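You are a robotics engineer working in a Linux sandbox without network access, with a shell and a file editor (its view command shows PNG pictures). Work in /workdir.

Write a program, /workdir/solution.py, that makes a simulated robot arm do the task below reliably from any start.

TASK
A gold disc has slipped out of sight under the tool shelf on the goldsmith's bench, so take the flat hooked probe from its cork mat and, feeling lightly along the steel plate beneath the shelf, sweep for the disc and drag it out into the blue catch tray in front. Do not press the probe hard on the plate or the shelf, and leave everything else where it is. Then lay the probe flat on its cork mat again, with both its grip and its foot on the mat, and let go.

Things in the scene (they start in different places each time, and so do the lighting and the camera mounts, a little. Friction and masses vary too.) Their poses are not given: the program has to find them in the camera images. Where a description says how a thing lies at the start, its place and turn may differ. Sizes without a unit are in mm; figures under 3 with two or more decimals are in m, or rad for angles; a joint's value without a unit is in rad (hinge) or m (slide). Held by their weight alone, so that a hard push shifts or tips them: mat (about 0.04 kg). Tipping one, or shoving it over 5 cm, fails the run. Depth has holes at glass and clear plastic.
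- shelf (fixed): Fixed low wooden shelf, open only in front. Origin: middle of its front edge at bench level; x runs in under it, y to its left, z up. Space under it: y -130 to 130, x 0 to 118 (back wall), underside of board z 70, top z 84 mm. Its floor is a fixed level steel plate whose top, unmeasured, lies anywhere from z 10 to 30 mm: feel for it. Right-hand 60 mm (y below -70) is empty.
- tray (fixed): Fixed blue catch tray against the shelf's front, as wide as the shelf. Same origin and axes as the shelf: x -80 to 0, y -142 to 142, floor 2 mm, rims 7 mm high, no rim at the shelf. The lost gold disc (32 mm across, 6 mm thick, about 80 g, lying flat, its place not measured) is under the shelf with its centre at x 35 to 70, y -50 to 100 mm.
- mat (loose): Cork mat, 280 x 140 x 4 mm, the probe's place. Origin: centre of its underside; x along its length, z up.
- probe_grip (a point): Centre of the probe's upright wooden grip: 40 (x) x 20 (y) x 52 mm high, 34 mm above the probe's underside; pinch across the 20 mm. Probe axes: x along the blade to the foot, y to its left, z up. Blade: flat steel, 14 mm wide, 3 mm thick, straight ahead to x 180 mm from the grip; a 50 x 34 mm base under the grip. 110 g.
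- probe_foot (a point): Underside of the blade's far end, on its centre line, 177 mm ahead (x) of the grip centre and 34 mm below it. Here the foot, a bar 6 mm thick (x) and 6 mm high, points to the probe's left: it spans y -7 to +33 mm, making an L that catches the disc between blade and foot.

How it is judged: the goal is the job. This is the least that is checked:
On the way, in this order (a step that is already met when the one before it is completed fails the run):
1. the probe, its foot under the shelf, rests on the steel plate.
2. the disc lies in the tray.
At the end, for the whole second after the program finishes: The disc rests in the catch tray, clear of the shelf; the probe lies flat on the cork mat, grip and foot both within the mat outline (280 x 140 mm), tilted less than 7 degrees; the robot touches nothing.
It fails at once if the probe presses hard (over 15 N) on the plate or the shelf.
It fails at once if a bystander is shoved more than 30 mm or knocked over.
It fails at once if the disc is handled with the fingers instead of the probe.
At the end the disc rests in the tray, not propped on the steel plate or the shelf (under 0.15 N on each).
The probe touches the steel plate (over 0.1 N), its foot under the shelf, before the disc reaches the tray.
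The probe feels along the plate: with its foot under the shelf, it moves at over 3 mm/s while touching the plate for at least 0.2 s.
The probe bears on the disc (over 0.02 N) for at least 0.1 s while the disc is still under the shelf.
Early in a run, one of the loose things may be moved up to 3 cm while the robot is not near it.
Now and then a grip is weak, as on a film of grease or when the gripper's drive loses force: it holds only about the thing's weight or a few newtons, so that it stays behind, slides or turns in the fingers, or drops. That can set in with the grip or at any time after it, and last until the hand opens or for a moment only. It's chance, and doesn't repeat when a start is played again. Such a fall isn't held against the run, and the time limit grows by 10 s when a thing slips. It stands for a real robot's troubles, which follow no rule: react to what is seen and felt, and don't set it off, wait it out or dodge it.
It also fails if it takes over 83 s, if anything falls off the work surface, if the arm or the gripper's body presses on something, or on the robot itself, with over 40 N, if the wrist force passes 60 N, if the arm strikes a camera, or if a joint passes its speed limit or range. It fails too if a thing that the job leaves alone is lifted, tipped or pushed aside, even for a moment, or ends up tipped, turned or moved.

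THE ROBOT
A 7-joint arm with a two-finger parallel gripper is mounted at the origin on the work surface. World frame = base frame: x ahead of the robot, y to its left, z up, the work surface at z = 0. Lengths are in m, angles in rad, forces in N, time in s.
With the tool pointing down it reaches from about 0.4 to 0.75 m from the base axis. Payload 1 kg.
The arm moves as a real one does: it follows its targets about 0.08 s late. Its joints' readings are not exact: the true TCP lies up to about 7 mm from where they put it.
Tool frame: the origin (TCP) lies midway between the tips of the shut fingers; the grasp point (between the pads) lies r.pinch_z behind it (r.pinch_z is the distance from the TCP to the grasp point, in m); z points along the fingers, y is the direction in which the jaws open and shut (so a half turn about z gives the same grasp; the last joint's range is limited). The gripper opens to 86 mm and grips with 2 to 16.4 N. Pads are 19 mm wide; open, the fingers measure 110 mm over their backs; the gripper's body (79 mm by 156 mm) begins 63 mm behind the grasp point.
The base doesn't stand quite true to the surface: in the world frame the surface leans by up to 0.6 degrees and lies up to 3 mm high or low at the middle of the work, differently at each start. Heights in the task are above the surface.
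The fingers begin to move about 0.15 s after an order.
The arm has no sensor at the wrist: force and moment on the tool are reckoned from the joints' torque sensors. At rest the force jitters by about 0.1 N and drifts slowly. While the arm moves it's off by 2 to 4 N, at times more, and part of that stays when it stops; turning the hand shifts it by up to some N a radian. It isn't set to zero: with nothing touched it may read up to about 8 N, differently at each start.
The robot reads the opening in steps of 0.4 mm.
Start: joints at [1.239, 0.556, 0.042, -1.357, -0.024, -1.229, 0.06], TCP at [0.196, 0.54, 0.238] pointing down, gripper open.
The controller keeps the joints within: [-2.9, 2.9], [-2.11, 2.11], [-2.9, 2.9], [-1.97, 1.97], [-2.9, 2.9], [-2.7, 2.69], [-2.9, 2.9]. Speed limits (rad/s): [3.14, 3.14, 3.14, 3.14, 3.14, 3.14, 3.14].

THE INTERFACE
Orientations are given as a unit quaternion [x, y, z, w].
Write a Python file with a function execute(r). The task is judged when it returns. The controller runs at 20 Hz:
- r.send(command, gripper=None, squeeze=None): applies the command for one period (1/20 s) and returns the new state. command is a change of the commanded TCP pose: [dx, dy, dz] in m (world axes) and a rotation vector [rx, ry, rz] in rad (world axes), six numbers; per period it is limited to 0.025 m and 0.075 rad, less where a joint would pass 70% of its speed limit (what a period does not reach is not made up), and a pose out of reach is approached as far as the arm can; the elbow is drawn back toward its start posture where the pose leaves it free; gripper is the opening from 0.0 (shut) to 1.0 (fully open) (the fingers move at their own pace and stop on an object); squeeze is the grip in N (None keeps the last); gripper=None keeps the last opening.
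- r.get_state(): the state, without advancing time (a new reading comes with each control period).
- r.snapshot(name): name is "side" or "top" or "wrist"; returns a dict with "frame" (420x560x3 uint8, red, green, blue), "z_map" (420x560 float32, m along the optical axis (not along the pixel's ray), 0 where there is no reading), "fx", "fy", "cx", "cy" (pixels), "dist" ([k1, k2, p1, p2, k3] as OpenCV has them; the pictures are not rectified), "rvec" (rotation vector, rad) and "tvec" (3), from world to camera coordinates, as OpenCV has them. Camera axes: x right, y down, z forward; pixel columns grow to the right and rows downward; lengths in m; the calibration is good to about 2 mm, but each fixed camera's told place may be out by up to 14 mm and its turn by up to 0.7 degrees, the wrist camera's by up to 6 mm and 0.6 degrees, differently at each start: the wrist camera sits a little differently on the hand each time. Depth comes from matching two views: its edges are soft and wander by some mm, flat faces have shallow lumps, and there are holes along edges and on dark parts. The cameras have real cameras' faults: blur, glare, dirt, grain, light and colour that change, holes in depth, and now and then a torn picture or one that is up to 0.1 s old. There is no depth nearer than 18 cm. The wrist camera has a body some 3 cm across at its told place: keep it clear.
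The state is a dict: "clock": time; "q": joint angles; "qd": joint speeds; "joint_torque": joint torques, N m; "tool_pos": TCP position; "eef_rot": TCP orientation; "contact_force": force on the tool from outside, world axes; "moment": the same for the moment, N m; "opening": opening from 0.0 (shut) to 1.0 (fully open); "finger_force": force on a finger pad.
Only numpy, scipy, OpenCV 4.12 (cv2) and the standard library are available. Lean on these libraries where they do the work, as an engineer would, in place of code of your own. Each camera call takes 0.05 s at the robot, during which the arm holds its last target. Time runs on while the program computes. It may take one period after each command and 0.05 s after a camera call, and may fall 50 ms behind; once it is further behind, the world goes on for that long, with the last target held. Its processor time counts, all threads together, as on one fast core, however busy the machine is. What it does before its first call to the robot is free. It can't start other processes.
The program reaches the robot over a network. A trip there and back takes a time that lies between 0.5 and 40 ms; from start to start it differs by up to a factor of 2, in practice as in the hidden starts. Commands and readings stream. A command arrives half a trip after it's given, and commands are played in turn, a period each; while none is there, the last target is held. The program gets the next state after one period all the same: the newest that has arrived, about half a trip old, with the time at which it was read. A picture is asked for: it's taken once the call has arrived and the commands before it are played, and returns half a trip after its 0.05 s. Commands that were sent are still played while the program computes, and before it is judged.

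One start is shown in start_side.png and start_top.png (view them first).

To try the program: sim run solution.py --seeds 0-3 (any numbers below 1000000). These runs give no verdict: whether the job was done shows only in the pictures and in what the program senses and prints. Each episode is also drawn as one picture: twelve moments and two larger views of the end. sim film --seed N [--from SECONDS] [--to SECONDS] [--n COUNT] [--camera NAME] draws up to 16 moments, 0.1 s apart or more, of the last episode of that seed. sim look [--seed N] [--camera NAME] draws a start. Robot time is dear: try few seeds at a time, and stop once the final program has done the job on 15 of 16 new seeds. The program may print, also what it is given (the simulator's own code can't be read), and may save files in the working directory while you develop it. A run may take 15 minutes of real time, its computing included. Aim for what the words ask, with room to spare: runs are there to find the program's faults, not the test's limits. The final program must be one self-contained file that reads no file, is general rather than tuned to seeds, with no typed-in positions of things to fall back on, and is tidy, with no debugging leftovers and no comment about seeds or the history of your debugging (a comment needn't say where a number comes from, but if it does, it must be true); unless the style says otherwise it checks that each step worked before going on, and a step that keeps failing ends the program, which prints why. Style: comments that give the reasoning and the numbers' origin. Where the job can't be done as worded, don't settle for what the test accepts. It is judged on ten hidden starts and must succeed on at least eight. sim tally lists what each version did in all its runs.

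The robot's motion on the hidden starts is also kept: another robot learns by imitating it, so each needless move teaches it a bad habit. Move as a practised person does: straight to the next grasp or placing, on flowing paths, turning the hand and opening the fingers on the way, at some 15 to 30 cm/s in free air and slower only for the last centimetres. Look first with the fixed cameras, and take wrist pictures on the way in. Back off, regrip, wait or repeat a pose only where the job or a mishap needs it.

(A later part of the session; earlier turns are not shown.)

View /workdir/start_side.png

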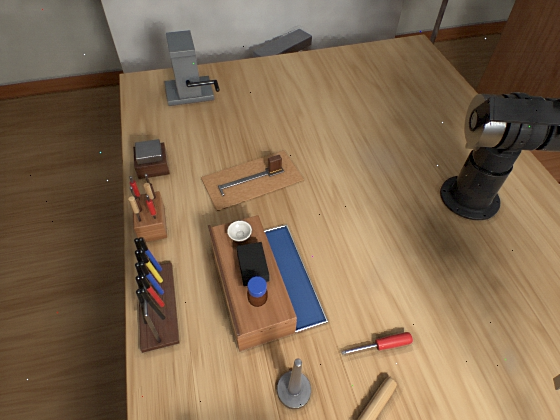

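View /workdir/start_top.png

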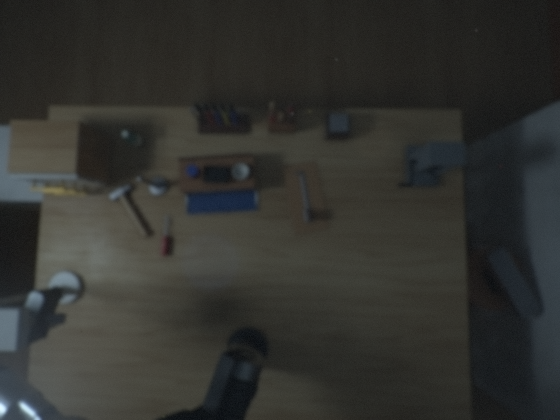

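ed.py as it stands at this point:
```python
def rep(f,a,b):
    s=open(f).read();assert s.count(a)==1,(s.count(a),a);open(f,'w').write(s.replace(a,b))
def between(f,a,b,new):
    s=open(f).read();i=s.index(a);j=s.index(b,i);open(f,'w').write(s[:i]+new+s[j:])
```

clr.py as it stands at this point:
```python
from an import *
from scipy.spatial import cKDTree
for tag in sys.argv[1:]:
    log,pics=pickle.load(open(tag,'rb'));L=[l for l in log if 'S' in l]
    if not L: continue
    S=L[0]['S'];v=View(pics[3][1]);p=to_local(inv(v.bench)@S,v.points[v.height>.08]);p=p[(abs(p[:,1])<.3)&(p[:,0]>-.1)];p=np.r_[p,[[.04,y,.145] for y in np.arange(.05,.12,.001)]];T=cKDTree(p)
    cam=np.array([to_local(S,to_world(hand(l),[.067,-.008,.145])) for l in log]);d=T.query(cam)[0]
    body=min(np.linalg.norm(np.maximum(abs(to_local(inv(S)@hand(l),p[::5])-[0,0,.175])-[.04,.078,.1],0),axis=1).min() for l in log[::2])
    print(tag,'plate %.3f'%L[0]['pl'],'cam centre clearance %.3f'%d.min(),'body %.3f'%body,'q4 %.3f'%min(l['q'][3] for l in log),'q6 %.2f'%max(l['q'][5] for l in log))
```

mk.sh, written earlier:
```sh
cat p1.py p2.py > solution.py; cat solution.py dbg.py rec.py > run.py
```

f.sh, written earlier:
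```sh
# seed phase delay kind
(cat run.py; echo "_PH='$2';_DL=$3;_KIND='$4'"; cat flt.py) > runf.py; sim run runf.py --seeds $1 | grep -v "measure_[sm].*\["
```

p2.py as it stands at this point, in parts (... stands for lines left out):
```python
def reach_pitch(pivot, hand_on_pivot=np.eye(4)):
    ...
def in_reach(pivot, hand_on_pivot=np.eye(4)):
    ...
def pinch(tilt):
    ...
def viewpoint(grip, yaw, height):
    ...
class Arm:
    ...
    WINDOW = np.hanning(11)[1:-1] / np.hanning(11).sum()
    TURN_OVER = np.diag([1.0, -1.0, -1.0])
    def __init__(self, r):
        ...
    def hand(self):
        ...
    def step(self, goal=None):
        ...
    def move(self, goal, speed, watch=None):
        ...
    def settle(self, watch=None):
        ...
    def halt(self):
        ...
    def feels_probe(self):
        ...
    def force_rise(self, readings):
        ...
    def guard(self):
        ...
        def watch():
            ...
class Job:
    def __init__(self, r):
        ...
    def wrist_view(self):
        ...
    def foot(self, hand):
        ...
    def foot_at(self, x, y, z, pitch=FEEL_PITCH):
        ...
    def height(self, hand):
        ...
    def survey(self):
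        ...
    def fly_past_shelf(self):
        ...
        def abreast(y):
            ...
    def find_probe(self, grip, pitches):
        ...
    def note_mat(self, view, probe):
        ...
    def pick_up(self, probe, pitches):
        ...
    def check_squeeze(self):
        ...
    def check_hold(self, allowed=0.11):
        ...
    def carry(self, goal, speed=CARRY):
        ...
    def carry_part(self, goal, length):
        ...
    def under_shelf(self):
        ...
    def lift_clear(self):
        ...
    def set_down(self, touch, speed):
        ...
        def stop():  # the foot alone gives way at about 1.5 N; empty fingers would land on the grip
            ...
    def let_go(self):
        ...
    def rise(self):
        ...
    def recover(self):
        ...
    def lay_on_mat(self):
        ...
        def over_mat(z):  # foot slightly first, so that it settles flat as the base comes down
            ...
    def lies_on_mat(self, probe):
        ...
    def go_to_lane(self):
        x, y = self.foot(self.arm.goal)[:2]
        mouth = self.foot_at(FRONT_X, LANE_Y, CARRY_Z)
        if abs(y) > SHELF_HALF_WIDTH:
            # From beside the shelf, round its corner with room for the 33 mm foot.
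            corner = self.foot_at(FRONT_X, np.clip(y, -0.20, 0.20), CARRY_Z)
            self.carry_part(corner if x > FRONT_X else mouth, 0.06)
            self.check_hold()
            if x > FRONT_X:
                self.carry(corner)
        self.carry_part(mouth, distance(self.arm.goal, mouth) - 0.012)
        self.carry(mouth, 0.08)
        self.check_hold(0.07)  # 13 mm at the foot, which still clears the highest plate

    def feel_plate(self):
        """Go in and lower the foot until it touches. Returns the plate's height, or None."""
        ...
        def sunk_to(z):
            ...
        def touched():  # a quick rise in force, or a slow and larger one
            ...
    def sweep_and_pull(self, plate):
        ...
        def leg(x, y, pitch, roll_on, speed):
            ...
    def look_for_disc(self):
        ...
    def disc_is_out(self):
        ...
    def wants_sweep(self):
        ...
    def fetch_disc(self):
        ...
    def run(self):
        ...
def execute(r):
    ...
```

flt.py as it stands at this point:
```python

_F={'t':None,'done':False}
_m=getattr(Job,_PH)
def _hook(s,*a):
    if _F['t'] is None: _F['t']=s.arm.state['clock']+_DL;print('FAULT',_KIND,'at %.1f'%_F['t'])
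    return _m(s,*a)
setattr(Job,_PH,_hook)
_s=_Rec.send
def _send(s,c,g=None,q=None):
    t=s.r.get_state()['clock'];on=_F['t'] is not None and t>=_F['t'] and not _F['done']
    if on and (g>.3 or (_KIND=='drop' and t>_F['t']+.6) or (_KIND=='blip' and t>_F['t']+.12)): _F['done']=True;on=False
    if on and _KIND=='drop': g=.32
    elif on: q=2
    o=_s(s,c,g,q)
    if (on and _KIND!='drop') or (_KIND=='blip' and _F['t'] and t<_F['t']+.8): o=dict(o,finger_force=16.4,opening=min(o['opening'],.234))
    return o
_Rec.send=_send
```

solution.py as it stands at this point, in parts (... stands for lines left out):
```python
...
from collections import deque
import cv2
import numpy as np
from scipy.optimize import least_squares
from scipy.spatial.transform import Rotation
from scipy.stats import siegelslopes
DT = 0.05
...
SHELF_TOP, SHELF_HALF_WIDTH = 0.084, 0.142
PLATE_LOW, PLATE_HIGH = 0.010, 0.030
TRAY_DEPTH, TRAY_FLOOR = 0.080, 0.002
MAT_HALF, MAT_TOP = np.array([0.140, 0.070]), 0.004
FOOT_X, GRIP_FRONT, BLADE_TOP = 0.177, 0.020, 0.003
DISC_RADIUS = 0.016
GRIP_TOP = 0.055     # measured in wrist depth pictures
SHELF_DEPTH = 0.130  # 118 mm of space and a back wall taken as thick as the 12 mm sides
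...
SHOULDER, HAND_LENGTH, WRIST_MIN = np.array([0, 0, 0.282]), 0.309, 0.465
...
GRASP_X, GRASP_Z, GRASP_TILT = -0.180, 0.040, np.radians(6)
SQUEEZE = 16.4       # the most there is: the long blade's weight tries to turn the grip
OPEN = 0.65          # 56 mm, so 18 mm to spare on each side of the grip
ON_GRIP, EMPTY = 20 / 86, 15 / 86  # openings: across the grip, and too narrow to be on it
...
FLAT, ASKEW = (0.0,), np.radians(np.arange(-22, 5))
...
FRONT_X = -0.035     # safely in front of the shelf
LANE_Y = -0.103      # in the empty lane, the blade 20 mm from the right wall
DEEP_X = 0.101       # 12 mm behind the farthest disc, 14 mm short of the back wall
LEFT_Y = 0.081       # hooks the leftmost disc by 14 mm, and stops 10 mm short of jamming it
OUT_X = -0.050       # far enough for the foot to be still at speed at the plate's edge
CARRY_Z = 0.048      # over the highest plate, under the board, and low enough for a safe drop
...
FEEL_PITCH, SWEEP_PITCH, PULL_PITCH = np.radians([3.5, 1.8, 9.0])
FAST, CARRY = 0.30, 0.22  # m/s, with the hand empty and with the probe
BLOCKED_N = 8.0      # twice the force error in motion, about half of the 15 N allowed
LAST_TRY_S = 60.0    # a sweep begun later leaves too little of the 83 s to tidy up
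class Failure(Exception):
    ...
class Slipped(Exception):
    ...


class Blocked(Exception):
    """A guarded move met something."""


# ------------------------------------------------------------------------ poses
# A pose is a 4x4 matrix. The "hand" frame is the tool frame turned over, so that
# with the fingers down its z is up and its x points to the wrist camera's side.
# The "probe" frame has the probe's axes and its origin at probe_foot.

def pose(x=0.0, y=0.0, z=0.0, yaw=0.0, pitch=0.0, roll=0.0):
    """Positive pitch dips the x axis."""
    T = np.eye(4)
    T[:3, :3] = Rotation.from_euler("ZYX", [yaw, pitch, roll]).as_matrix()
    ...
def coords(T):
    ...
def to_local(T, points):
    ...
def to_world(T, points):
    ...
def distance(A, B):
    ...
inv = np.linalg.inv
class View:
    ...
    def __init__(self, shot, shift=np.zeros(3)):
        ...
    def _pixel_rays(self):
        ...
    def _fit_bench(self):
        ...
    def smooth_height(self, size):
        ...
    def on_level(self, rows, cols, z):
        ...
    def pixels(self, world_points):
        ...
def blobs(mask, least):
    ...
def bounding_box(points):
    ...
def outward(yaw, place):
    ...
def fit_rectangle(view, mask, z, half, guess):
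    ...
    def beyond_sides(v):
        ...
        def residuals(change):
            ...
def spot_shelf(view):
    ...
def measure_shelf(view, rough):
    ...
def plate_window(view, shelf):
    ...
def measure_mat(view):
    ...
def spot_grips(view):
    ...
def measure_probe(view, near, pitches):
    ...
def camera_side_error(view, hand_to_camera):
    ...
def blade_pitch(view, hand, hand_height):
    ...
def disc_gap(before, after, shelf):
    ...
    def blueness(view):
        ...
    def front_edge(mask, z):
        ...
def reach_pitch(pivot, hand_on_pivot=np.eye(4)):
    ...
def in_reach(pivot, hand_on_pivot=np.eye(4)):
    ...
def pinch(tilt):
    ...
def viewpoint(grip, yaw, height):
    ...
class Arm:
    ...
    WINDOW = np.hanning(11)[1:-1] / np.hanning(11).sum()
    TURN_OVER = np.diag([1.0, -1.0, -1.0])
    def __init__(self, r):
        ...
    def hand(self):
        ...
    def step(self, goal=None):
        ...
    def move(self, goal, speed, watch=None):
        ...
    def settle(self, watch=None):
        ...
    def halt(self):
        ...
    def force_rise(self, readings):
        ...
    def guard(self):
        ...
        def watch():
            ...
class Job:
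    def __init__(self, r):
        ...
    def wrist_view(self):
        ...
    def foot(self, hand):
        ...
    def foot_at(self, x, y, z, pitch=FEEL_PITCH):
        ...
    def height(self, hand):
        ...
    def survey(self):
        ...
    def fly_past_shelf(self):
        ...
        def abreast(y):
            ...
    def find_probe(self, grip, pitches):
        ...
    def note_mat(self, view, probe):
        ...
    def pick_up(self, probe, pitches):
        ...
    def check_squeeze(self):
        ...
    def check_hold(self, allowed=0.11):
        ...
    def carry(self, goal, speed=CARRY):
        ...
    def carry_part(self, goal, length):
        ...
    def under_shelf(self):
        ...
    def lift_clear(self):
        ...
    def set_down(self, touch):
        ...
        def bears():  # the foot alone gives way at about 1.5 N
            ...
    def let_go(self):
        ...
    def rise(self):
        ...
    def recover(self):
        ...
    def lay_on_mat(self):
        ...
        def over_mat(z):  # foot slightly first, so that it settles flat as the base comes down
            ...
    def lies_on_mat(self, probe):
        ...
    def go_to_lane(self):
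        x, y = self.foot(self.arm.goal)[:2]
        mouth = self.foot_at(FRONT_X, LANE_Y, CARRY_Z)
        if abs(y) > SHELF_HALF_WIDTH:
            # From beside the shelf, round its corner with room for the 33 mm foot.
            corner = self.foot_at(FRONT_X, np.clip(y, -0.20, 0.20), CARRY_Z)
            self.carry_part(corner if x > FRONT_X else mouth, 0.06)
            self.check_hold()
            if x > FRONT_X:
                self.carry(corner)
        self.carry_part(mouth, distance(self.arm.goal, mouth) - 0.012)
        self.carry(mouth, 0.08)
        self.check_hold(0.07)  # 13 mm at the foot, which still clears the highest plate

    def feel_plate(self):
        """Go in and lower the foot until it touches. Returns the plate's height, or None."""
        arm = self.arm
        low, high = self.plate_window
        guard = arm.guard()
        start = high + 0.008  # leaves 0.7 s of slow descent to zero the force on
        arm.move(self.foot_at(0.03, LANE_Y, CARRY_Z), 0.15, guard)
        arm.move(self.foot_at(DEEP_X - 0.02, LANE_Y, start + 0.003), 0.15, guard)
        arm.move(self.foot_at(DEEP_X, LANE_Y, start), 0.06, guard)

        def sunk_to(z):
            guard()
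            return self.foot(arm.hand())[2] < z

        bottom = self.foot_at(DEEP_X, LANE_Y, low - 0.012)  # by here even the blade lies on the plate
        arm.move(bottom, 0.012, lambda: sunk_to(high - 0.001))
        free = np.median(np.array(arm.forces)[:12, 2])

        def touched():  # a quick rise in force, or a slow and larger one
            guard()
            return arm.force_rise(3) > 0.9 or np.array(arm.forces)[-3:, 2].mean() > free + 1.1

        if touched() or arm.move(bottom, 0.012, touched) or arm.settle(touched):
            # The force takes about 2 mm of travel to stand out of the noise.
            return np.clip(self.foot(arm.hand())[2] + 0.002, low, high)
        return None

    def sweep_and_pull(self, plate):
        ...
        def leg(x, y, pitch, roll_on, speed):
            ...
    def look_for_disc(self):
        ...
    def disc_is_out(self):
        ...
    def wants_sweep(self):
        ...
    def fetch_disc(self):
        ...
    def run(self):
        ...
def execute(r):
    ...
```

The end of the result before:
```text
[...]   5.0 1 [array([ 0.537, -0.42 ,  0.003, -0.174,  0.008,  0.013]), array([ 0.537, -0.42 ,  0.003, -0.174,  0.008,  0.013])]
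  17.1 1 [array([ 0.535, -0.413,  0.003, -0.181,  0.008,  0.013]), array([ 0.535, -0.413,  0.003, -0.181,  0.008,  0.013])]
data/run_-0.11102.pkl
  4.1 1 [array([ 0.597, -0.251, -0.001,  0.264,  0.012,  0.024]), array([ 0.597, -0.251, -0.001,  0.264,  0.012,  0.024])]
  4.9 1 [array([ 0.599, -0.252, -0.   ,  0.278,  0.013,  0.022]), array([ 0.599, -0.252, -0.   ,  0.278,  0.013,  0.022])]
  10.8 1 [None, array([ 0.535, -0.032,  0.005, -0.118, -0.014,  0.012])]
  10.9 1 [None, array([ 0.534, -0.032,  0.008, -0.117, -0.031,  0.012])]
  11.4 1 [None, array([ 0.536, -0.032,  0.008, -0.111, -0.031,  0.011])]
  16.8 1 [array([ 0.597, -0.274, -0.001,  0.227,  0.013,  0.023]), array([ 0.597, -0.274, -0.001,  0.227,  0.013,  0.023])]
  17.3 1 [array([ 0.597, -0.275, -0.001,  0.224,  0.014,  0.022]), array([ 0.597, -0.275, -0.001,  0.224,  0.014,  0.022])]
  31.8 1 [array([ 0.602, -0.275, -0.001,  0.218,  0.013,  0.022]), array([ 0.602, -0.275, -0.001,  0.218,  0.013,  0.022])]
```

```bash
cd /workdir; python3 - <<'E'
from ed import *
rep('p2.py','''which still clears the highest plate
''','''which still clears the highest plate
        if distance(self.arm.goal, mouth) > 0.001:  # the check has stopped the hand short
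            self.carry(self.foot_at(FRONT_X, LANE_Y, CARRY_Z), 0.08)
''')
rep('flt.py',"t>_F['t']+.12","t>_F['t']+.05")
E
sh mk.sh; rm data/run_*; sh f.sh 14 sweep_and_pull 2.0 drop; sh f.sh 11 go_to_lane 0.5 drop; sh f.sh 1 go_to_lane 0.9 blip; python3 clr.py data/run_*
```

```text
seed 14: ran (37.25 s, 0.06 s of it while the program computed)
  peaks (forces smoothed over 0.04 s; joint_speed as a share of its limit): {'wrist_N': 8.51, 'joint_speed': 0.28}
  printed:
    4.3 measure_probe [ 0.537  -0.3199  0.0002 -0.1995  0.006   0.008 ]
    5.1 measure_probe [ 0.5384 -0.3193  0.0024 -0.1872  0.0039  0.009 ]
    6.7 blade_pitch dip 0.027
    8.5 blade_pitch dip 0.002
    11.0 plate seen 0.0200 felt 0.021755412566451353 at 0.0198
    FAULT drop at 13.0
    Slip at 13.9 s: the probe has left the fingers.
    16.9 measure_probe [ 0.6872  0.2817  0.028  -0.0934 -0.1537 -0.006 ]
    16.9 measure_mat None
    17.5 measure_probe [ 0.6873  0.2812  0.0285 -0.0922 -0.1571 -0.0074]
    Slip at 19.3 s: the probe has left the fingers.
    21.0 measure_probe [ 0.6805  0.273   0.0268 -0.0986 -0.1535 -0.0059]
    21.0 measure_mat None
    21.9 measure_probe [ 0.6809  0.2725  0.0277 -0.0986 -0.1572 -0.0071]
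    25.1 blade_pitch dip 0.004
    25.1 disc_gap None
    25.1 disc_gap None
    25.4 blade_pitch dip 0.005
    27.7 plate seen 0.0200 felt 0.023496681168675423 at 0.0221
    31.3 blade_pitch dip -0.007
    31.3 disc_gap 0.0208
    33.0 blade_pitch dip 0.024
    35.4 measure_probe [ 0.5194 -0.3187  0.0017 -0.1794  0.004   0.0097]
    Done: the probe is on its mat, the disc in the tray about 21 mm from the plate.
    tag -0.13379
seed 14 drawn, picture: /workdir/pics/film_31_14.png
1 run
seed 11: ran (23.36 s, 0.07 s of it while the program computed)
  peaks (forces smoothed over 0.04 s; joint_speed as a share of its limit): {'wrist_N': 4.46, 'joint_speed': 0.28}
  printed:
    4.2 measure_probe [ 0.5964 -0.4063 -0.002  -0.2167  0.0068 -0.0038]
    5.0 measure_probe [ 0.598  -0.4044 -0.0022 -0.2006  0.0082 -0.0033]
    FAULT drop at 6.9
    6.7 blade_pitch dip 0.019
    Slip at 7.1 s: the gripper has lost its force.
    8.6 measure_probe [ 0.5925 -0.2822 -0.0067 -0.187   0.0078 -0.0042]
    9.5 measure_probe [ 0.5922 -0.2815 -0.0062 -0.1864  0.0074 -0.006 ]
    11.1 blade_pitch dip 0.017
    11.7 blade_pitch dip -0.016
    14.2 plate seen 0.0109 felt 0.012352233450994057 at 0.0104
    17.8 blade_pitch dip -0.007
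    17.8 disc_gap 0.0252
    18.8 blade_pitch dip 0.056
    21.5 measure_probe [ 0.5901 -0.4187 -0.0028 -0.2411  0.0084 -0.003 ]
    Done: the probe is on its mat, the disc in the tray about 25 mm from the plate.
    tag -0.10609
seed 11 drawn, picture: /workdir/pics/film_32_11.png
1 run
seed 1: ran (21.1 s, 0.07 s of it while the program computed)
  peaks (forces smoothed over 0.04 s; joint_speed as a share of its limit): {'wrist_N': 8.82, 'joint_speed': 0.26}
  printed:
    4.0 measure_probe [ 0.5648 -0.3299 -0.0011 -0.0729  0.0217  0.0095]
    4.7 measure_probe [ 0.5667 -0.3297  0.0008 -0.0607  0.0204  0.0106]
    FAULT blip at 7.0
    6.3 blade_pitch dip 0.032
    7.9 blade_pitch dip 0.056
    11.3 plate seen 0.0270 felt 0.023486486196517938 at 0.0153
    15.1 blade_pitch dip -0.039
    15.1 disc_gap 0.0176
    16.5 blade_pitch dip -0.003
    19.3 measure_probe [ 0.5547 -0.3205  0.0001 -0.1156  0.0215  0.0095]
    Done: the probe is on its mat, the disc in the tray about 18 mm from the plate.
    tag -0.09578
seed 1 drawn, picture: /workdir/pics/film_33_1.png
1 run
data/run_-0.09578.pkl plate 0.027 cam centre clearance 0.040 body 0.042 q4 -1.922 q6 -0.81
data/run_-0.10609.pkl plate 0.011 cam centre clearance 0.036 body 0.036 q4 -1.821 q6 -0.73
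data/run_-0.13379.pkl plate 0.020 cam centre clearance 0.044 body 0.043 q4 -1.915 q6 -0.70
```

```bash
cd /workdir; python3 - <<'E'
from ed import *
import pickle,numpy as np
log,_=pickle.load(open('data/run_-0.09578.pkl','rb'));F=np.array([l['contact_force'][2] for l in log]);t=np.array([l['clock'] for l in log]);F-=np.median(F[(t>7)&(t<8.3)])
print('under shelf',F[(t>8.5)&(t<14.5)].max(),'mat',F[t>16.8].max())
rep('p2.py',"self.check_hold(0.07)  # 13 mm at the foot, which still clears the highest plate","self.check_hold(0.05)  # slower and nearer the camera, the reading is finer; 9 mm at the foot")
rep('p2.py','''            # The force takes about 2 mm of travel to stand out of the noise.
            return np.clip(self.foot(arm.hand())[2] + 0.002, low, high)''','''            # The force takes about 2 mm of travel to stand out of the noise.
            felt = self.foot(arm.hand())[2] + 0.002
            if felt < low - 0.002:  # this is the whole blade bearing, which is stiff
                arm.halt()
            return np.clip(felt, low, high)''')
rep('p1.py','''# A pose is a 4x4 matrix. The "hand" frame is the tool frame turned over, so that
# with the fingers down its z is up and its x points to the wrist camera's side.''','''# A pose is a 4x4 matrix. The "hand" frame is the tool frame moved to the grasp point and
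# turned over, so that with the fingers down its z is up; its x points to the camera's side.''')
E
sh mk.sh; cat solution.py; awk 'length>112' solution.py
```

```text
under shelf 4.446783188517421 mat 10.024620329728418
"""Fetch the gold disc from under the shelf with the hooked probe, then put the probe back.

The fixed cameras give rough places; wrist pictures on the way to the probe give exact
ones. The probe goes in along the empty right-hand lane, feels down to the plate, sweeps
left behind wherever the disc may be, and pulls it out in the corner of its L. The disc's
drag (tenths of a newton) is far below the force noise, so the sweep covers the whole width.
"""
from collections import deque

import cv2
import numpy as np
from scipy.optimize import least_squares
from scipy.spatial.transform import Rotation
from scipy.stats import siegelslopes

DT = 0.05

# Sizes from the task description, in m.
SHELF_TOP, SHELF_HALF_WIDTH = 0.084, 0.142
PLATE_LOW, PLATE_HIGH = 0.010, 0.030
TRAY_DEPTH, TRAY_FLOOR = 0.080, 0.002
MAT_HALF, MAT_TOP = np.array([0.140, 0.070]), 0.004
FOOT_X, GRIP_FRONT, BLADE_TOP = 0.177, 0.020, 0.003
DISC_RADIUS = 0.016
GRIP_TOP = 0.055     # measured in wrist depth pictures
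SHELF_DEPTH = 0.130  # 118 mm of space and a back wall taken as thick as the 12 mm sides

# Arm geometry, fitted to logged joint angles and tool poses. With the wrist nearer
# to the shoulder than WRIST_MIN the elbow is at its stop and tracking gets poor.
SHOULDER, HAND_LENGTH, WRIST_MIN = np.array([0, 0, 0.282]), 0.309, 0.465

# The pinch is a little above and behind the grip's centre, which keeps the wrist camera
# clear of the things on the shelf; the hand leans outward to gain reach near the base.
GRASP_X, GRASP_Z, GRASP_TILT = -0.180, 0.040, np.radians(6)
SQUEEZE = 16.4       # the most there is: the long blade's weight tries to turn the grip
OPEN = 0.65          # 56 mm, so 18 mm to spare on each side of the grip
ON_GRIP, EMPTY = 20 / 86, 15 / 86  # openings: across the grip, and too narrow to be on it

# Probe pitches to search: on the mat, and after a slip, when it may lie across a rim or the plate's edge.
FLAT, ASKEW = (0.0,), np.radians(np.arange(-22, 5))

# The foot's path, in the shelf's frame.
FRONT_X = -0.035     # safely in front of the shelf
LANE_Y = -0.103      # in the empty lane, the blade 20 mm from the right wall
DEEP_X = 0.101       # 12 mm behind the farthest disc, 14 mm short of the back wall
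LEFT_Y = 0.081       # hooks the leftmost disc by 14 mm, and stops 10 mm short of jamming it
OUT_X = -0.050       # far enough for the foot to be still at speed at the plate's edge
CARRY_Z = 0.048      # over the highest plate, under the board, and low enough for a safe drop

# Probe pitch, foot down, so that only the foot touches the plate. At SWEEP_PITCH the
# blade is 2 mm off the plate at the nearest disc, and still catches its 6 mm edge.
FEEL_PITCH, SWEEP_PITCH, PULL_PITCH = np.radians([3.5, 1.8, 9.0])

FAST, CARRY = 0.30, 0.22  # m/s, with the hand empty and with the probe
BLOCKED_N = 8.0      # twice the force error in motion, about half of the 15 N allowed
LAST_TRY_S = 60.0    # a sweep begun later leaves too little of the 83 s to tidy up


class Failure(Exception):
    """A step keeps failing; the text says which."""


class Slipped(Exception):
    """The probe has turned in the fingers or left them."""


class Blocked(Exception):
    """A guarded move met something."""


# ------------------------------------------------------------------------ poses
# A pose is a 4x4 matrix. The "hand" frame is the tool frame moved to the grasp point and
# turned over, so that with the fingers down its z is up; its x points to the camera's side.
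# The "probe" frame has the probe's axes and its origin at probe_foot.

def pose(x=0.0, y=0.0, z=0.0, yaw=0.0, pitch=0.0, roll=0.0):
    """Positive pitch dips the x axis."""
    T = np.eye(4)
    T[:3, :3] = Rotation.from_euler("ZYX", [yaw, pitch, roll]).as_matrix()
    T[:3, 3] = x, y, z
    return T


def coords(T):
    return np.r_[T[:3, 3], Rotation.from_matrix(T[:3, :3]).as_euler("ZYX")]


def to_local(T, points):
    return (points - T[:3, 3]) @ T[:3, :3]


def to_world(T, points):
    return np.asarray(points) @ T[:3, :3].T + T[:3, 3]


def distance(A, B):
    return np.linalg.norm(A[:3, 3] - B[:3, 3])


inv = np.linalg.inv


# ------------------------------------------------------------------- perception

class View:
    """One picture, as points in the frame of the bench plane that it shows.

    Measuring from that plane takes the bench's lean and most of the camera's
    mounting error out of all heights.
    """
    _rays = {}

    def __init__(self, shot, shift=np.zeros(3)):
        self.rgb, self.depth = shot["frame"], shot["z_map"]
        self.K = np.array([[shot["fx"], 0, shot["cx"]], [0, shot["fy"], shot["cy"]], [0, 0, 1]])
        self.dist = np.asarray(shot["dist"], float)
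        self.rays = self._pixel_rays()
        self.camera = np.eye(4)
        self.camera[:3, :3] = Rotation.from_rotvec(shot["rvec"]).as_matrix().T
        self.camera[:3, 3] = shift - self.camera[:3, :3] @ shot["tvec"]
        self.valid = self.depth > 0
        self.bench = self._fit_bench()
        self.eye = inv(self.bench) @ self.camera
        self.points = cv2.transform(self.rays * self.depth[..., None], self.eye[:3])
        self.height = np.where(self.valid, self.points[..., 2], -1)

    def _pixel_rays(self):
        key = self.K.tobytes()
        if key not in self._rays:
            size = self.depth.shape[::-1]
            x, y = cv2.initInverseRectificationMap(self.K, self.dist, None, np.eye(3), size, cv2.CV_32FC1)
            self._rays[key] = np.dstack([x, y, np.ones_like(x)])
        return self._rays[key]

    def _fit_bench(self):
        """Plane fit in a narrowing band, which sheds whatever lies on the bench."""
        some = np.s_[::6, ::6]
        p = to_world(self.camera, (self.rays[some] * self.depth[some][..., None])[self.valid[some]])
        p = p[(abs(p[:, 2]) < 0.04) & (np.hypot(p[:, 0], p[:, 1]) < 1.0)]
        if len(p) < 100:
            return np.eye(4)
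        A = np.c_[p[:, :2], np.ones(len(p))]
        plane = np.array([0, 0, np.median(p[:, 2])])
        for band in (0.015, 0.006, 0.003, 0.002, 0.002, 0.002):
            near = abs(p[:, 2] - A @ plane) < band
            plane = np.linalg.lstsq(A[near], p[near, 2], rcond=None)[0]
        return pose(z=plane[2], pitch=-plane[0], roll=plane[1])

    def smooth_height(self, size):
        """Box-filtered height, which also closes small holes; -1 in large ones."""
        weight = cv2.blur(self.valid.astype(np.float32), (size, size))
        total = cv2.blur(self.height * self.valid, (size, size))
        return np.where(weight > 0.3, total / np.maximum(weight, 0.3), -1)

    def on_level(self, rows, cols, z):
        """Where the rays of these pixels meet the level z above the bench."""
        d = self.rays[rows, cols] @ self.eye[:3, :3].T
        return self.eye[:3, 3] + d * ((z - self.eye[2, 3]) / d[:, 2:])

    def pixels(self, world_points):
        p = to_local(self.camera, np.reshape(world_points, (-1, 3)))
        return cv2.projectPoints(p, np.zeros(3), np.zeros(3), self.K, self.dist)[0][:, 0]


def blobs(mask, least):
    """The connected parts of a mask that have at least so many pixels, largest first."""
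    _, labels, stats, _ = cv2.connectedComponentsWithStats(mask.astype(np.uint8), connectivity=4)
    for i in 1 + np.argsort(-stats[1:, cv2.CC_STAT_AREA]):
        if stats[i, cv2.CC_STAT_AREA] >= least:
            yield labels == i


def bounding_box(points):
    """Centre, length, width and direction (away from the robot) of the tightest rectangle."""
    centre, (a, b), angle = cv2.minAreaRect(points[:, :2].astype(np.float32))
    yaw = np.radians(angle) + (np.pi / 2 if a < b else 0)
    return np.array(centre), max(a, b), min(a, b), outward(yaw, centre)


def outward(yaw, place):
    """Of yaw and its opposite, the one that points away from the robot at this place."""
    radial = np.arctan2(place[1], place[0])
    return radial + (yaw - radial + np.pi / 2) % np.pi - np.pi / 2


def fit_rectangle(view, mask, z, half, guess):
    """Fit a level rectangle of known half sizes to the outline of a mask.

    Soft depth edges make the outline too large or small all round, so that margin
    is fitted too. Returns the pose of the centre at bench level, or None unless
    three sides are seen.
    """
    contours, _ = cv2.findContours(mask.astype(np.uint8), cv2.RETR_EXTERNAL, cv2.CHAIN_APPROX_NONE)
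    cols, rows = max(contours, key=len)[::2, 0].T
    # A true edge has ground beside it, unlike the rim of a depth hole or of the picture.
    ground = cv2.erode((~mask & (view.smooth_height(3) > -0.5)).astype(np.uint8), np.ones((5, 5)))
    edge = cv2.dilate(ground, np.ones((15, 15)))[rows, cols] > 0
    if edge.sum() < 40:
        return None
    outline = view.on_level(rows[edge], cols[edge], z)

    def beyond_sides(v):
        p = to_local(pose(v[0], v[1], 0, v[2]), outline)[:, :2]
        return np.c_[p - half, -p - half] - v[3]

    v = np.r_[guess, 0]
    for loss, scale, margin_cost in (("soft_l1", 0.003, 200), ("cauchy", 0.0015, 1)):
        def residuals(change):
            return np.r_[beyond_sides(v + change).max(1), margin_cost * (v + change)[3]]
        v = v + least_squares(residuals, np.zeros(4), loss=loss, f_scale=scale,
                              x_scale=[0.01, 0.01, 0.08, 0.002 / margin_cost], max_nfev=20).x
    off = beyond_sides(v)
    fits = abs(off.max(1)) < 0.003
    sides_seen = (np.bincount(off.argmax(1)[fits], minlength=4) >= 8).sum()
    if fits.mean() < 0.6 or sides_seen < 3 or abs(v[3]) > 0.007:
        return None
    return view.bench @ pose(v[0], v[1], 0, v[2])


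def spot_shelf(view):
    """Rough shelf pose from a fixed camera: a raised slab of its size, open toward the robot."""
    for blob in blobs(abs(view.smooth_height(3) - 0.115) < 0.042, 600):
        top = view.points[blob & (abs(view.height - SHELF_TOP) < 0.007)]
        if len(top) < 300:
            continue
        centre, length, width, along = bounding_box(top)
        if abs(length - 2 * SHELF_HALF_WIDTH) > 0.03 or abs(width - SHELF_DEPTH) > 0.03:
            continue
        return view.bench @ pose(*centre, 0, outward(along + np.pi / 2, centre)) @ pose(-SHELF_DEPTH / 2)
    return None


def measure_shelf(view, rough):
    """Shelf pose from the outline of its top in a wrist picture."""
    middle = coords(inv(view.bench) @ rough @ pose(SHELF_DEPTH / 2))
    for blob in blobs(view.height > SHELF_TOP - 0.006, 3000):
        found = fit_rectangle(view, blob, SHELF_TOP, [SHELF_DEPTH / 2, SHELF_HALF_WIDTH], middle[[0, 1, 3]])
        if found is None or distance(found @ pose(-SHELF_DEPTH / 2), rough) > 0.05:
            continue
        # Seen from the front, the outline takes in some of the board's face; that face fixes x.
        p = to_local(inv(view.bench) @ found, view.points[abs(view.height - 0.077) < 0.003])
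        face = p[(abs(p[:, 0] + SHELF_DEPTH / 2) < 0.012) & (abs(p[:, 1]) < 0.12), 0]
        return found @ pose(np.median(face) if len(face) > 50 else -SHELF_DEPTH / 2)
    return None


def plate_window(view, shelf):
    """Heights between which to feel for the plate: narrowed if its front lip is in sight."""
    p = to_local(inv(view.bench) @ shelf, view.points[abs(view.height - 0.020) < 0.013])
    lip = p[(abs(p[:, 1]) < 0.11) & (p[:, 0] > 0.002) & (p[:, 0] < 0.018), 2]
    if len(lip) < 100:
        return PLATE_LOW - 0.003, PLATE_HIGH + 0.004
    return np.median(lip) - 0.003, np.median(lip) + 0.004


def measure_mat(view):
    """Pose of the middle of the mat's top from a wrist picture, whose depth resolves its 4 mm."""
    height = view.smooth_height(5)
    raised = cv2.morphologyEx((height > MAT_TOP / 2).astype(np.uint8), cv2.MORPH_OPEN, np.ones((7, 7)))
    for blob in blobs(raised, 5000):
        cork = view.points[blob & (abs(view.height - MAT_TOP) < 0.001)][::5]
        if len(cork) < 500:
            continue
        centre, length, width, yaw = bounding_box(cork)
        if 0.17 < length < 0.31 and abs(width - 2 * MAT_HALF[1]) < 0.025:
            # What is missing of its length has run off the far edge of the picture.
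            centre = centre + (MAT_HALF[0] - length / 2) * np.array([np.cos(yaw), np.sin(yaw)])
            found = fit_rectangle(view, blob, MAT_TOP, MAT_HALF, [*centre, yaw])
            if found is not None:
                return found @ pose(z=MAT_TOP)
    return None


def spot_grips(view):
    """World places of the tops of all free-standing blocks of the grip's size within reach."""
    found = []
    for blob in blobs(view.smooth_height(3) > 0.038, 15):
        p = view.points[blob & view.valid]
        if not 12 < len(p) < 12000:
            continue
        z = np.percentile(p[:, 2], 85)
        top = p[abs(p[:, 2] - z) < 0.008]
        if not (0.048 < z < 0.092 and len(top) > 8):
            continue
        centre, length, width, _ = bounding_box(top)
        if 0.018 < length < 0.058 and 0.006 < width < 0.036 and 0.25 < np.hypot(*centre) < 0.78:
            found.append(to_world(view.bench, [*top[:, :2].mean(0), np.median(top[:, 2])]))
    return found


def measure_probe(view, near, pitches):
    """Pose of the upright probe whose grip is nearest to a place, from a wrist picture.

    The grip's top gives the place. The direction is that in which a strip of points
    lies at the blade's level with none at that level beside it.
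    """
    grips = [g for g in spot_grips(view) if np.linalg.norm((g - near)[:2]) < 0.08]
    if not grips:
        return None
    top = to_local(view.bench, min(grips, key=lambda g: np.linalg.norm(g - near)))
    height = view.smooth_height(3)
    d = view.points - top.astype(np.float32)
    reach = np.hypot(d[..., 0], d[..., 1])
    # The blade runs along the grip, away from the robot; the shelf may hide part of it.
    axis = bounding_box(view.points[view.valid & (reach < 0.03) & (abs(d[..., 2]) < 0.008)])[3]
    bearings = np.radians(np.arange(360))
    possible = (abs(np.sin(bearings - axis)) < 0.4) & (np.cos(bearings) > 0.3)
    ring = view.valid & (reach > 0.033) & (reach < 0.165) & (height < SHELF_TOP - 0.02)
    d, reach, level = d[ring], reach[ring], height[ring] - top[2]
    bearing = np.degrees(np.arctan2(d[:, 1], d[:, 0])).round().astype(int) % 360
    seen = np.bincount(bearing, minlength=360) + 10

    best = (0, 0, 0, None)
    for pitch in pitches:
        blade_level = (BLADE_TOP - GRIP_TOP) / np.cos(pitch) - reach * np.tan(pitch)
        hit = abs(level - blade_level - 0.0005) < 0.002
        share = np.bincount(bearing[hit], minlength=360) / seen
        share = sum(np.roll(share, k) for k in range(-2, 3)) / 5
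        score = possible * (share - np.maximum(np.roll(share, 14), np.roll(share, -14)))
        if score.max() > best[0]:
            best = (score.max(), np.radians(score.argmax()), pitch, hit)
    score, yaw, pitch, hit = best
    if score < 0.3:
        return None
    for _ in range(3):
        p = to_local(pose(yaw=yaw), d[hit])
        p = p[(p[:, 0] > 0) & (abs(p[:, 1]) < 0.010)]
< truncated lines 329-603 >
...ck along the mat's middle; failing a sight of that, where it lay."""
        mat = measure_mat(view)
        if mat is not None:
            self.mat, self.resting_place = mat, mat @ pose(FOOT_X / 2 + 0.005)
        elif self.resting_place is None:
            self.resting_place = probe

    # ---- handling the probe

    def pick_up(self, probe, pitches):
        """Come down on the grip, checking from close by that it is still there, and pinch it."""
        arm = self.arm
        arm.opening = OPEN
        for _ in range(5):
            self.tilt = GRASP_TILT + reach_pitch(probe @ pinch(GRASP_TILT))
            if distance(arm.goal, probe @ pose(z=0.05) @ pinch(self.tilt)) > 0.04:
                arm.move(probe @ pose(z=0.07) @ pinch(self.tilt), CARRY)
            arm.move(probe @ pose(z=0.045) @ pinch(self.tilt), 0.10)
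            view = self.wrist_view()
            seen = measure_probe(view, to_world(probe, [-FOOT_X, 0, GRIP_TOP]), pitches)
            if seen is not None:
                moved = distance(seen @ pinch(0), probe @ pinch(0)) > 0.008 or distance(seen, probe) > 0.015
                probe = seen
                if not moved:
                    break
                self.note_mat(view, probe)
            arm.settle()
        else:
            raise Failure("the wrist pictures of the probe don't agree")
        arm.move(probe @ pinch(self.tilt), 0.10)
        for i in range(30):
            if i == 3:  # the fingers start late, so they are told before the hand is at rest
                arm.opening = 0.0
            arm.step()
            if i > 9 and arm.state["finger_force"] > 0.9 * SQUEEZE:
                break
        arm.holding = True
        if abs(arm.state["opening"] - ON_GRIP) > 0.05:
            raise Slipped("the fingers didn't shut across the grip")
        self.tilt = coords(inv(probe) @ arm.hand())[4]

    def check_squeeze(self):
        if self.arm.state["finger_force"] < 0.6 * SQUEEZE:
            raise Slipped("the gripper has lost its force")

    def check_hold(self, allowed=0.11):
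        """See that the carried blade hasn't dipped by more than an angle. Returns the side view.

        Readings on the move scatter by up to 0.06 rad, so a bad one is checked at rest.
        A grip that is still weak lets the foot sink to the bench, some 0.25 rad; after a
        much smaller dip it evidently holds again, and the hand just turns to make up for it.
        """
        for at_rest in (False, True):
            if at_rest:
                self.arm.halt()
                for _ in range(4):
                    self.arm.step()
            hand = self.arm.hand()
            view = View(self.r.snapshot("side"))
            pitch = blade_pitch(view, hand, self.height(hand))
            dip = None if pitch is None else pitch - self.foot(hand)[4]
            if dip is not None and dip < allowed and not at_rest:
                return view
        if dip is not None:  # else it is hidden or in a depth hole, but the fingers still feel it
            if dip > 0.15 or self.tilt - dip < -0.06:
                raise Slipped("the probe has turned in the fingers")
            foot = self.arm.goal @ inv(pinch(self.tilt))
            self.tilt -= dip
            self.carry(in_reach(foot, pinch(self.tilt)))
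        return view

    def carry(self, goal, speed=CARRY):
        self.arm.move(goal, speed, self.check_squeeze)

    def carry_part(self, goal, length):
        """Carry the probe only so far toward a goal."""
        a, b = coords(self.arm.goal), coords(goal)
        self.carry(pose(*(a + (b - a) * np.clip(length / distance(self.arm.goal, goal), 0, 1))))

    def under_shelf(self):
        x, y = self.foot(self.arm.goal)[:2]
        return x > -0.015 and abs(y) < SHELF_HALF_WIDTH

    def lift_clear(self):
        """Raise the probe to carrying height, drawing it out first if it is under the shelf."""
        arm = self.arm
        x, y, _, yaw = self.foot(arm.goal)[:4]
        if self.under_shelf():
            for depth in (x - 0.005, FRONT_X):
                foot = self.shelf @ pose(depth, np.clip(y, LANE_Y, LEFT_Y), CARRY_Z, yaw, FEEL_PITCH)
                arm.move(in_reach(foot, pinch(self.tilt)), 0.12)
        else:
            lowest = self.height(arm.goal @ inv(pinch(self.tilt)))
            self.carry(pose(z=CARRY_Z - lowest) @ arm.goal, 0.15)

    def set_down(self, touch, speed):
        """Lower the hand to a pose at which the probe's base should bear, or until it does."""
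        arm = self.arm
        arm.holding = False

        def stop():  # the foot alone gives way at about 1.5 N; empty fingers would land on the grip
            return arm.force_rise(1) > 3.5 or not arm.feels_probe()

        if arm.move(pose(z=0.006) @ touch, speed, stop) or arm.move(touch, 0.025, stop) or arm.settle(stop):
            arm.halt()

    def let_go(self):
        arm = self.arm
        arm.holding, arm.opening = False, OPEN
        for _ in range(30):
            arm.step()
            if arm.state["opening"] > 0.45:
                return
        raise Failure("the gripper doesn't open")

    def rise(self):
        """Leave the released probe upward, to where it can be seen. Returns its grip's expected place."""
        arm = self.arm
        grip = to_world(arm.goal, [0, 0, GRIP_TOP - GRASP_Z])
        arm.move(pose(z=0.045) @ arm.goal, 0.2)
        arm.move(viewpoint(grip, coords(arm.goal)[3], 0.10), 0.2)
        arm.settle()
        return grip

    def recover(self):
        """After a slip: put the probe down on the spot, rather than drag it about, and find it again."""
        arm = self.arm
        arm.halt()
        arm.holding = False
        for _ in range(4):  # the jolt of stopping would read as a touch
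            arm.step()
        if arm.feels_probe() and not self.under_shelf():  # slowly, as it may have slid down
            self.set_down(in_reach(pose(z=GRASP_Z - self.height(arm.goal)) @ arm.goal), 0.05)
        self.let_go()
        expected = self.rise()
        # A probe that fell or stayed behind may lie some way back along the path.
        grips = spot_grips(self.wrist_view()) + spot_grips(View(self.r.snapshot("side")))
        grips = [g for g in grips if np.linalg.norm(g - expected) < 0.25]
        grip = min(grips, key=lambda g: np.linalg.norm(g - expected), default=expected)
        if np.linalg.norm((grip - expected)[:2]) > 0.025:
            arm.move(viewpoint(grip, coords(arm.goal)[3], 0.13), CARRY)
            arm.settle()
        return self.find_probe(grip, ASKEW)

    def lay_on_mat(self):
        """Carry the probe to the mat, release it, and return its pose as seen afterward."""
        arm = self.arm

        def over_mat(z):  # foot slightly first, so that it settles flat as the base comes down
            return self.resting_place @ pose(GRASP_X, 0, GRASP_Z + z, 0, self.tilt + 0.02)

        x, y = self.foot(over_mat(0))[:2]
        if x > OUT_X and np.sign(y) * self.foot(arm.goal)[1] < 0.17:
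            # Pass the shelf's corner before reaching forward.
            self.carry(self.foot_at(OUT_X, np.sign(y) * 0.19, CARRY_Z))
        # A dangling foot would shove the light mat, so look just before reaching it.
        self.carry_part(over_mat(CARRY_Z), distance(arm.goal, over_mat(CARRY_Z)) - 0.06)
        self.check_hold()
        self.carry(over_mat(CARRY_Z - 0.005))
        self.set_down(over_mat(0), 0.10)
        self.let_go()
        return self.find_probe(self.rise(), FLAT)

    def lies_on_mat(self, probe):
        ends = to_world(probe, [[0, 0, 0], [-FOOT_X, 0, 0]])
        if self.mat is None:
            return distance(probe, self.resting_place) < 0.015
        return (abs(to_local(self.mat, ends)[:, :2]) < MAT_HALF - 0.012).all()

    # ---- the stroke under the shelf

    def go_to_lane(self):
        x, y = self.foot(self.arm.goal)[:2]
        mouth = self.foot_at(FRONT_X, LANE_Y, CARRY_Z)
        if abs(y) > SHELF_HALF_WIDTH:
            # From beside the shelf, round its corner with room for the 33 mm foot.
            corner = self.foot_at(FRONT_X, np.clip(y, -0.20, 0.20), CARRY_Z)
            self.carry_part(corner if x > FRONT_X else mouth, 0.06)
            self.check_hold()
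            if x > FRONT_X:
                self.carry(corner)
        self.carry_part(mouth, distance(self.arm.goal, mouth) - 0.012)
        self.carry(mouth, 0.08)
        self.check_hold(0.05)  # slower and nearer the camera, the reading is finer; 9 mm at the foot
        if distance(self.arm.goal, mouth) > 0.001:  # the check has stopped the hand short
            self.carry(self.foot_at(FRONT_X, LANE_Y, CARRY_Z), 0.08)

    def feel_plate(self):
        """Go in and lower the foot until it touches. Returns the plate's height, or None."""
        arm = self.arm
        low, high = self.plate_window
        guard = arm.guard()
        start = high + 0.008  # leaves 0.7 s of slow descent to zero the force on
        arm.move(self.foot_at(0.03, LANE_Y, CARRY_Z), 0.15, guard)
        arm.move(self.foot_at(DEEP_X - 0.02, LANE_Y, start + 0.003), 0.15, guard)
        arm.move(self.foot_at(DEEP_X, LANE_Y, start), 0.06, guard)

        def sunk_to(z):
            guard()
            return self.foot(arm.hand())[2] < z

        bottom = self.foot_at(DEEP_X, LANE_Y, low - 0.012)  # by here even the blade lies on the plate
        arm.move(bottom, 0.012, lambda: sunk_to(high - 0.001))
        free = np.median(np.array(arm.forces)[:12, 2])

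        def touched():  # a quick rise in force, or a slow and larger one
            guard()
            return arm.force_rise(3) > 0.9 or np.array(arm.forces)[-3:, 2].mean() > free + 1.1

        if touched() or arm.move(bottom, 0.012, touched) or arm.settle(touched):
            # The force takes about 2 mm of travel to stand out of the noise.
            felt = self.foot(arm.hand())[2] + 0.002
            if felt < low - 0.002:  # this is the whole blade bearing, which is stiff
                arm.halt()
            return np.clip(felt, low, high)
        return None

    def sweep_and_pull(self, plate):
        """Sweep left and pull out, the foot resting on the plate all the way.

        The arm wanders 3 mm in height and the force reading is too rough to steer by.
        But the probe turns between the pads at about 1.5 N on its foot (both measured), so
        the pinch serves as a slip clutch: the hand keeps rolling forward about the pads,
        and the foot bears on the plate with that force and no more.
        """
        arm = self.arm
        guard = arm.guard()

        def leg(x, y, pitch, roll_on, speed):
            self.tilt += roll_on
            arm.move(self.foot_at(x, y, plate, pitch), speed, guard)

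        self.tilt += self.foot(arm.goal)[4] - SWEEP_PITCH
        too_low = plate - self.foot(arm.goal)[2]
        if abs(too_low) > 0.003:  # bring the grip to its height first, leaving the foot down
            leg(DEEP_X, LANE_Y + 0.010, SWEEP_PITCH, np.clip(too_low / FOOT_X, 0, 0.04), 0.05)
        left = LEFT_Y + 0.003 * min(self.sweeps - 1, 2)  # a missed disc may lie nearer the wall
        # This much roll leaves the camera's centre 3 cm from the things on the shelf.
        leg(DEEP_X, left, SWEEP_PITCH, 0.06, 0.10)
        # The grip rises as it comes back, over any tools that lie in front of the tray.
        leg(DEEP_X - 0.015, left + 0.001, 0.09, 0.03, 0.06)
        leg(0.060, left + 0.002, PULL_PITCH, 0.03, 0.14)
        # Briskly over the edge, so that the disc lands well clear of the plate.
        leg(0.0, left + 0.002, PULL_PITCH, 0.04, 0.27)
        arm.move(self.foot_at(OUT_X, left + 0.002, plate, PULL_PITCH), 0.27)

    def look_for_disc(self):
        """Head for the right-hand lane, which is also the way to the mat, and look in the tray."""
        arm = self.arm
        _, y, z = self.foot(arm.goal)[:3]
        if z < CARRY_Z - 0.005:
            arm.move(self.foot_at(OUT_X, y - 0.02, CARRY_Z, PULL_PITCH), CARRY)
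        if y > LANE_Y + 0.005:
            arm.move(self.foot_at(OUT_X, LANE_Y, CARRY_Z), CARRY)
        self.gap = disc_gap(self.first_views["side"], self.check_hold(), self.shelf)
        if self.gap is None:
            self.gap = disc_gap(self.first_views["top"], View(self.r.snapshot("top")), self.shelf)

    def disc_is_out(self):
        return self.gap is not None and self.gap > 0.001

    def wants_sweep(self):
        """A further sweep fetches a missed disc, or knocks down one that leans on the plate."""
        return not self.disc_is_out() and self.sweeps < 4 and self.arm.state["clock"] < LAST_TRY_S

    def fetch_disc(self):
        if self.sweeps and not self.disc_is_out():  # a slip may have come after the disc fell
            self.look_for_disc()
        # After a stroke, or a pick-up near the base, the hand leans too far for the camera
        # to clear the things on the shelf; the probe then goes by the mat for a fresh grip.
        while self.wants_sweep() and self.tilt < GRASP_TILT + 0.04:
            self.go_to_lane()
            self.sweeps += 1
            try:
                plate = self.feel_plate()
                if plate is not None:
                    self.sweep_and_pull(plate)
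                else:
                    print("The plate wasn't felt.")
                    self.tilt += FEEL_PITCH  # the blade has been pressed level in the fingers
                    self.lift_clear()
            except Blocked:
                print("The probe met something under the shelf.")
                self.lift_clear()
            self.look_for_disc()

    def run(self):
        grip = self.survey()
        self.fly_past_shelf()
        self.arm.move(viewpoint(grip, 0.0, 0.15), FAST)
        probe, pitches = self.find_probe(grip, FLAT), FLAT
        for _ in range(6):
            try:
                self.pick_up(probe, pitches)
                self.lift_clear()
                self.fetch_disc()
                probe, pitches = self.lay_on_mat(), FLAT
            except Slipped as why:
                print(f"Slip at {self.arm.state['clock']:.1f} s: {why}.")
                probe, pitches = self.recover(), ASKEW
            if self.lies_on_mat(probe) and not self.wants_sweep():
                break
        else:
            raise Failure("the probe keeps slipping or missing its mat")
        if self.gap is None:
            raise Failure("the disc didn't come out into the tray")
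        if not self.disc_is_out():
            raise Failure("the disc is in the tray but stays against the plate")
        print(f"Done: the probe is on its mat, the disc in the tray about {1000 * self.gap:.0f} mm from the plate.")


def execute(r):
    cv2.setNumThreads(1)
    job = Job(r)
    try:
        job.run()
    except Failure as why:
        print(f"Stopped: {why}.")
    job.arm.holding = False
    job.arm.settle()
        print(f"Done: the probe is on its mat, the disc in the tray about {1000 * self.gap:.0f} mm from the plate.")
```

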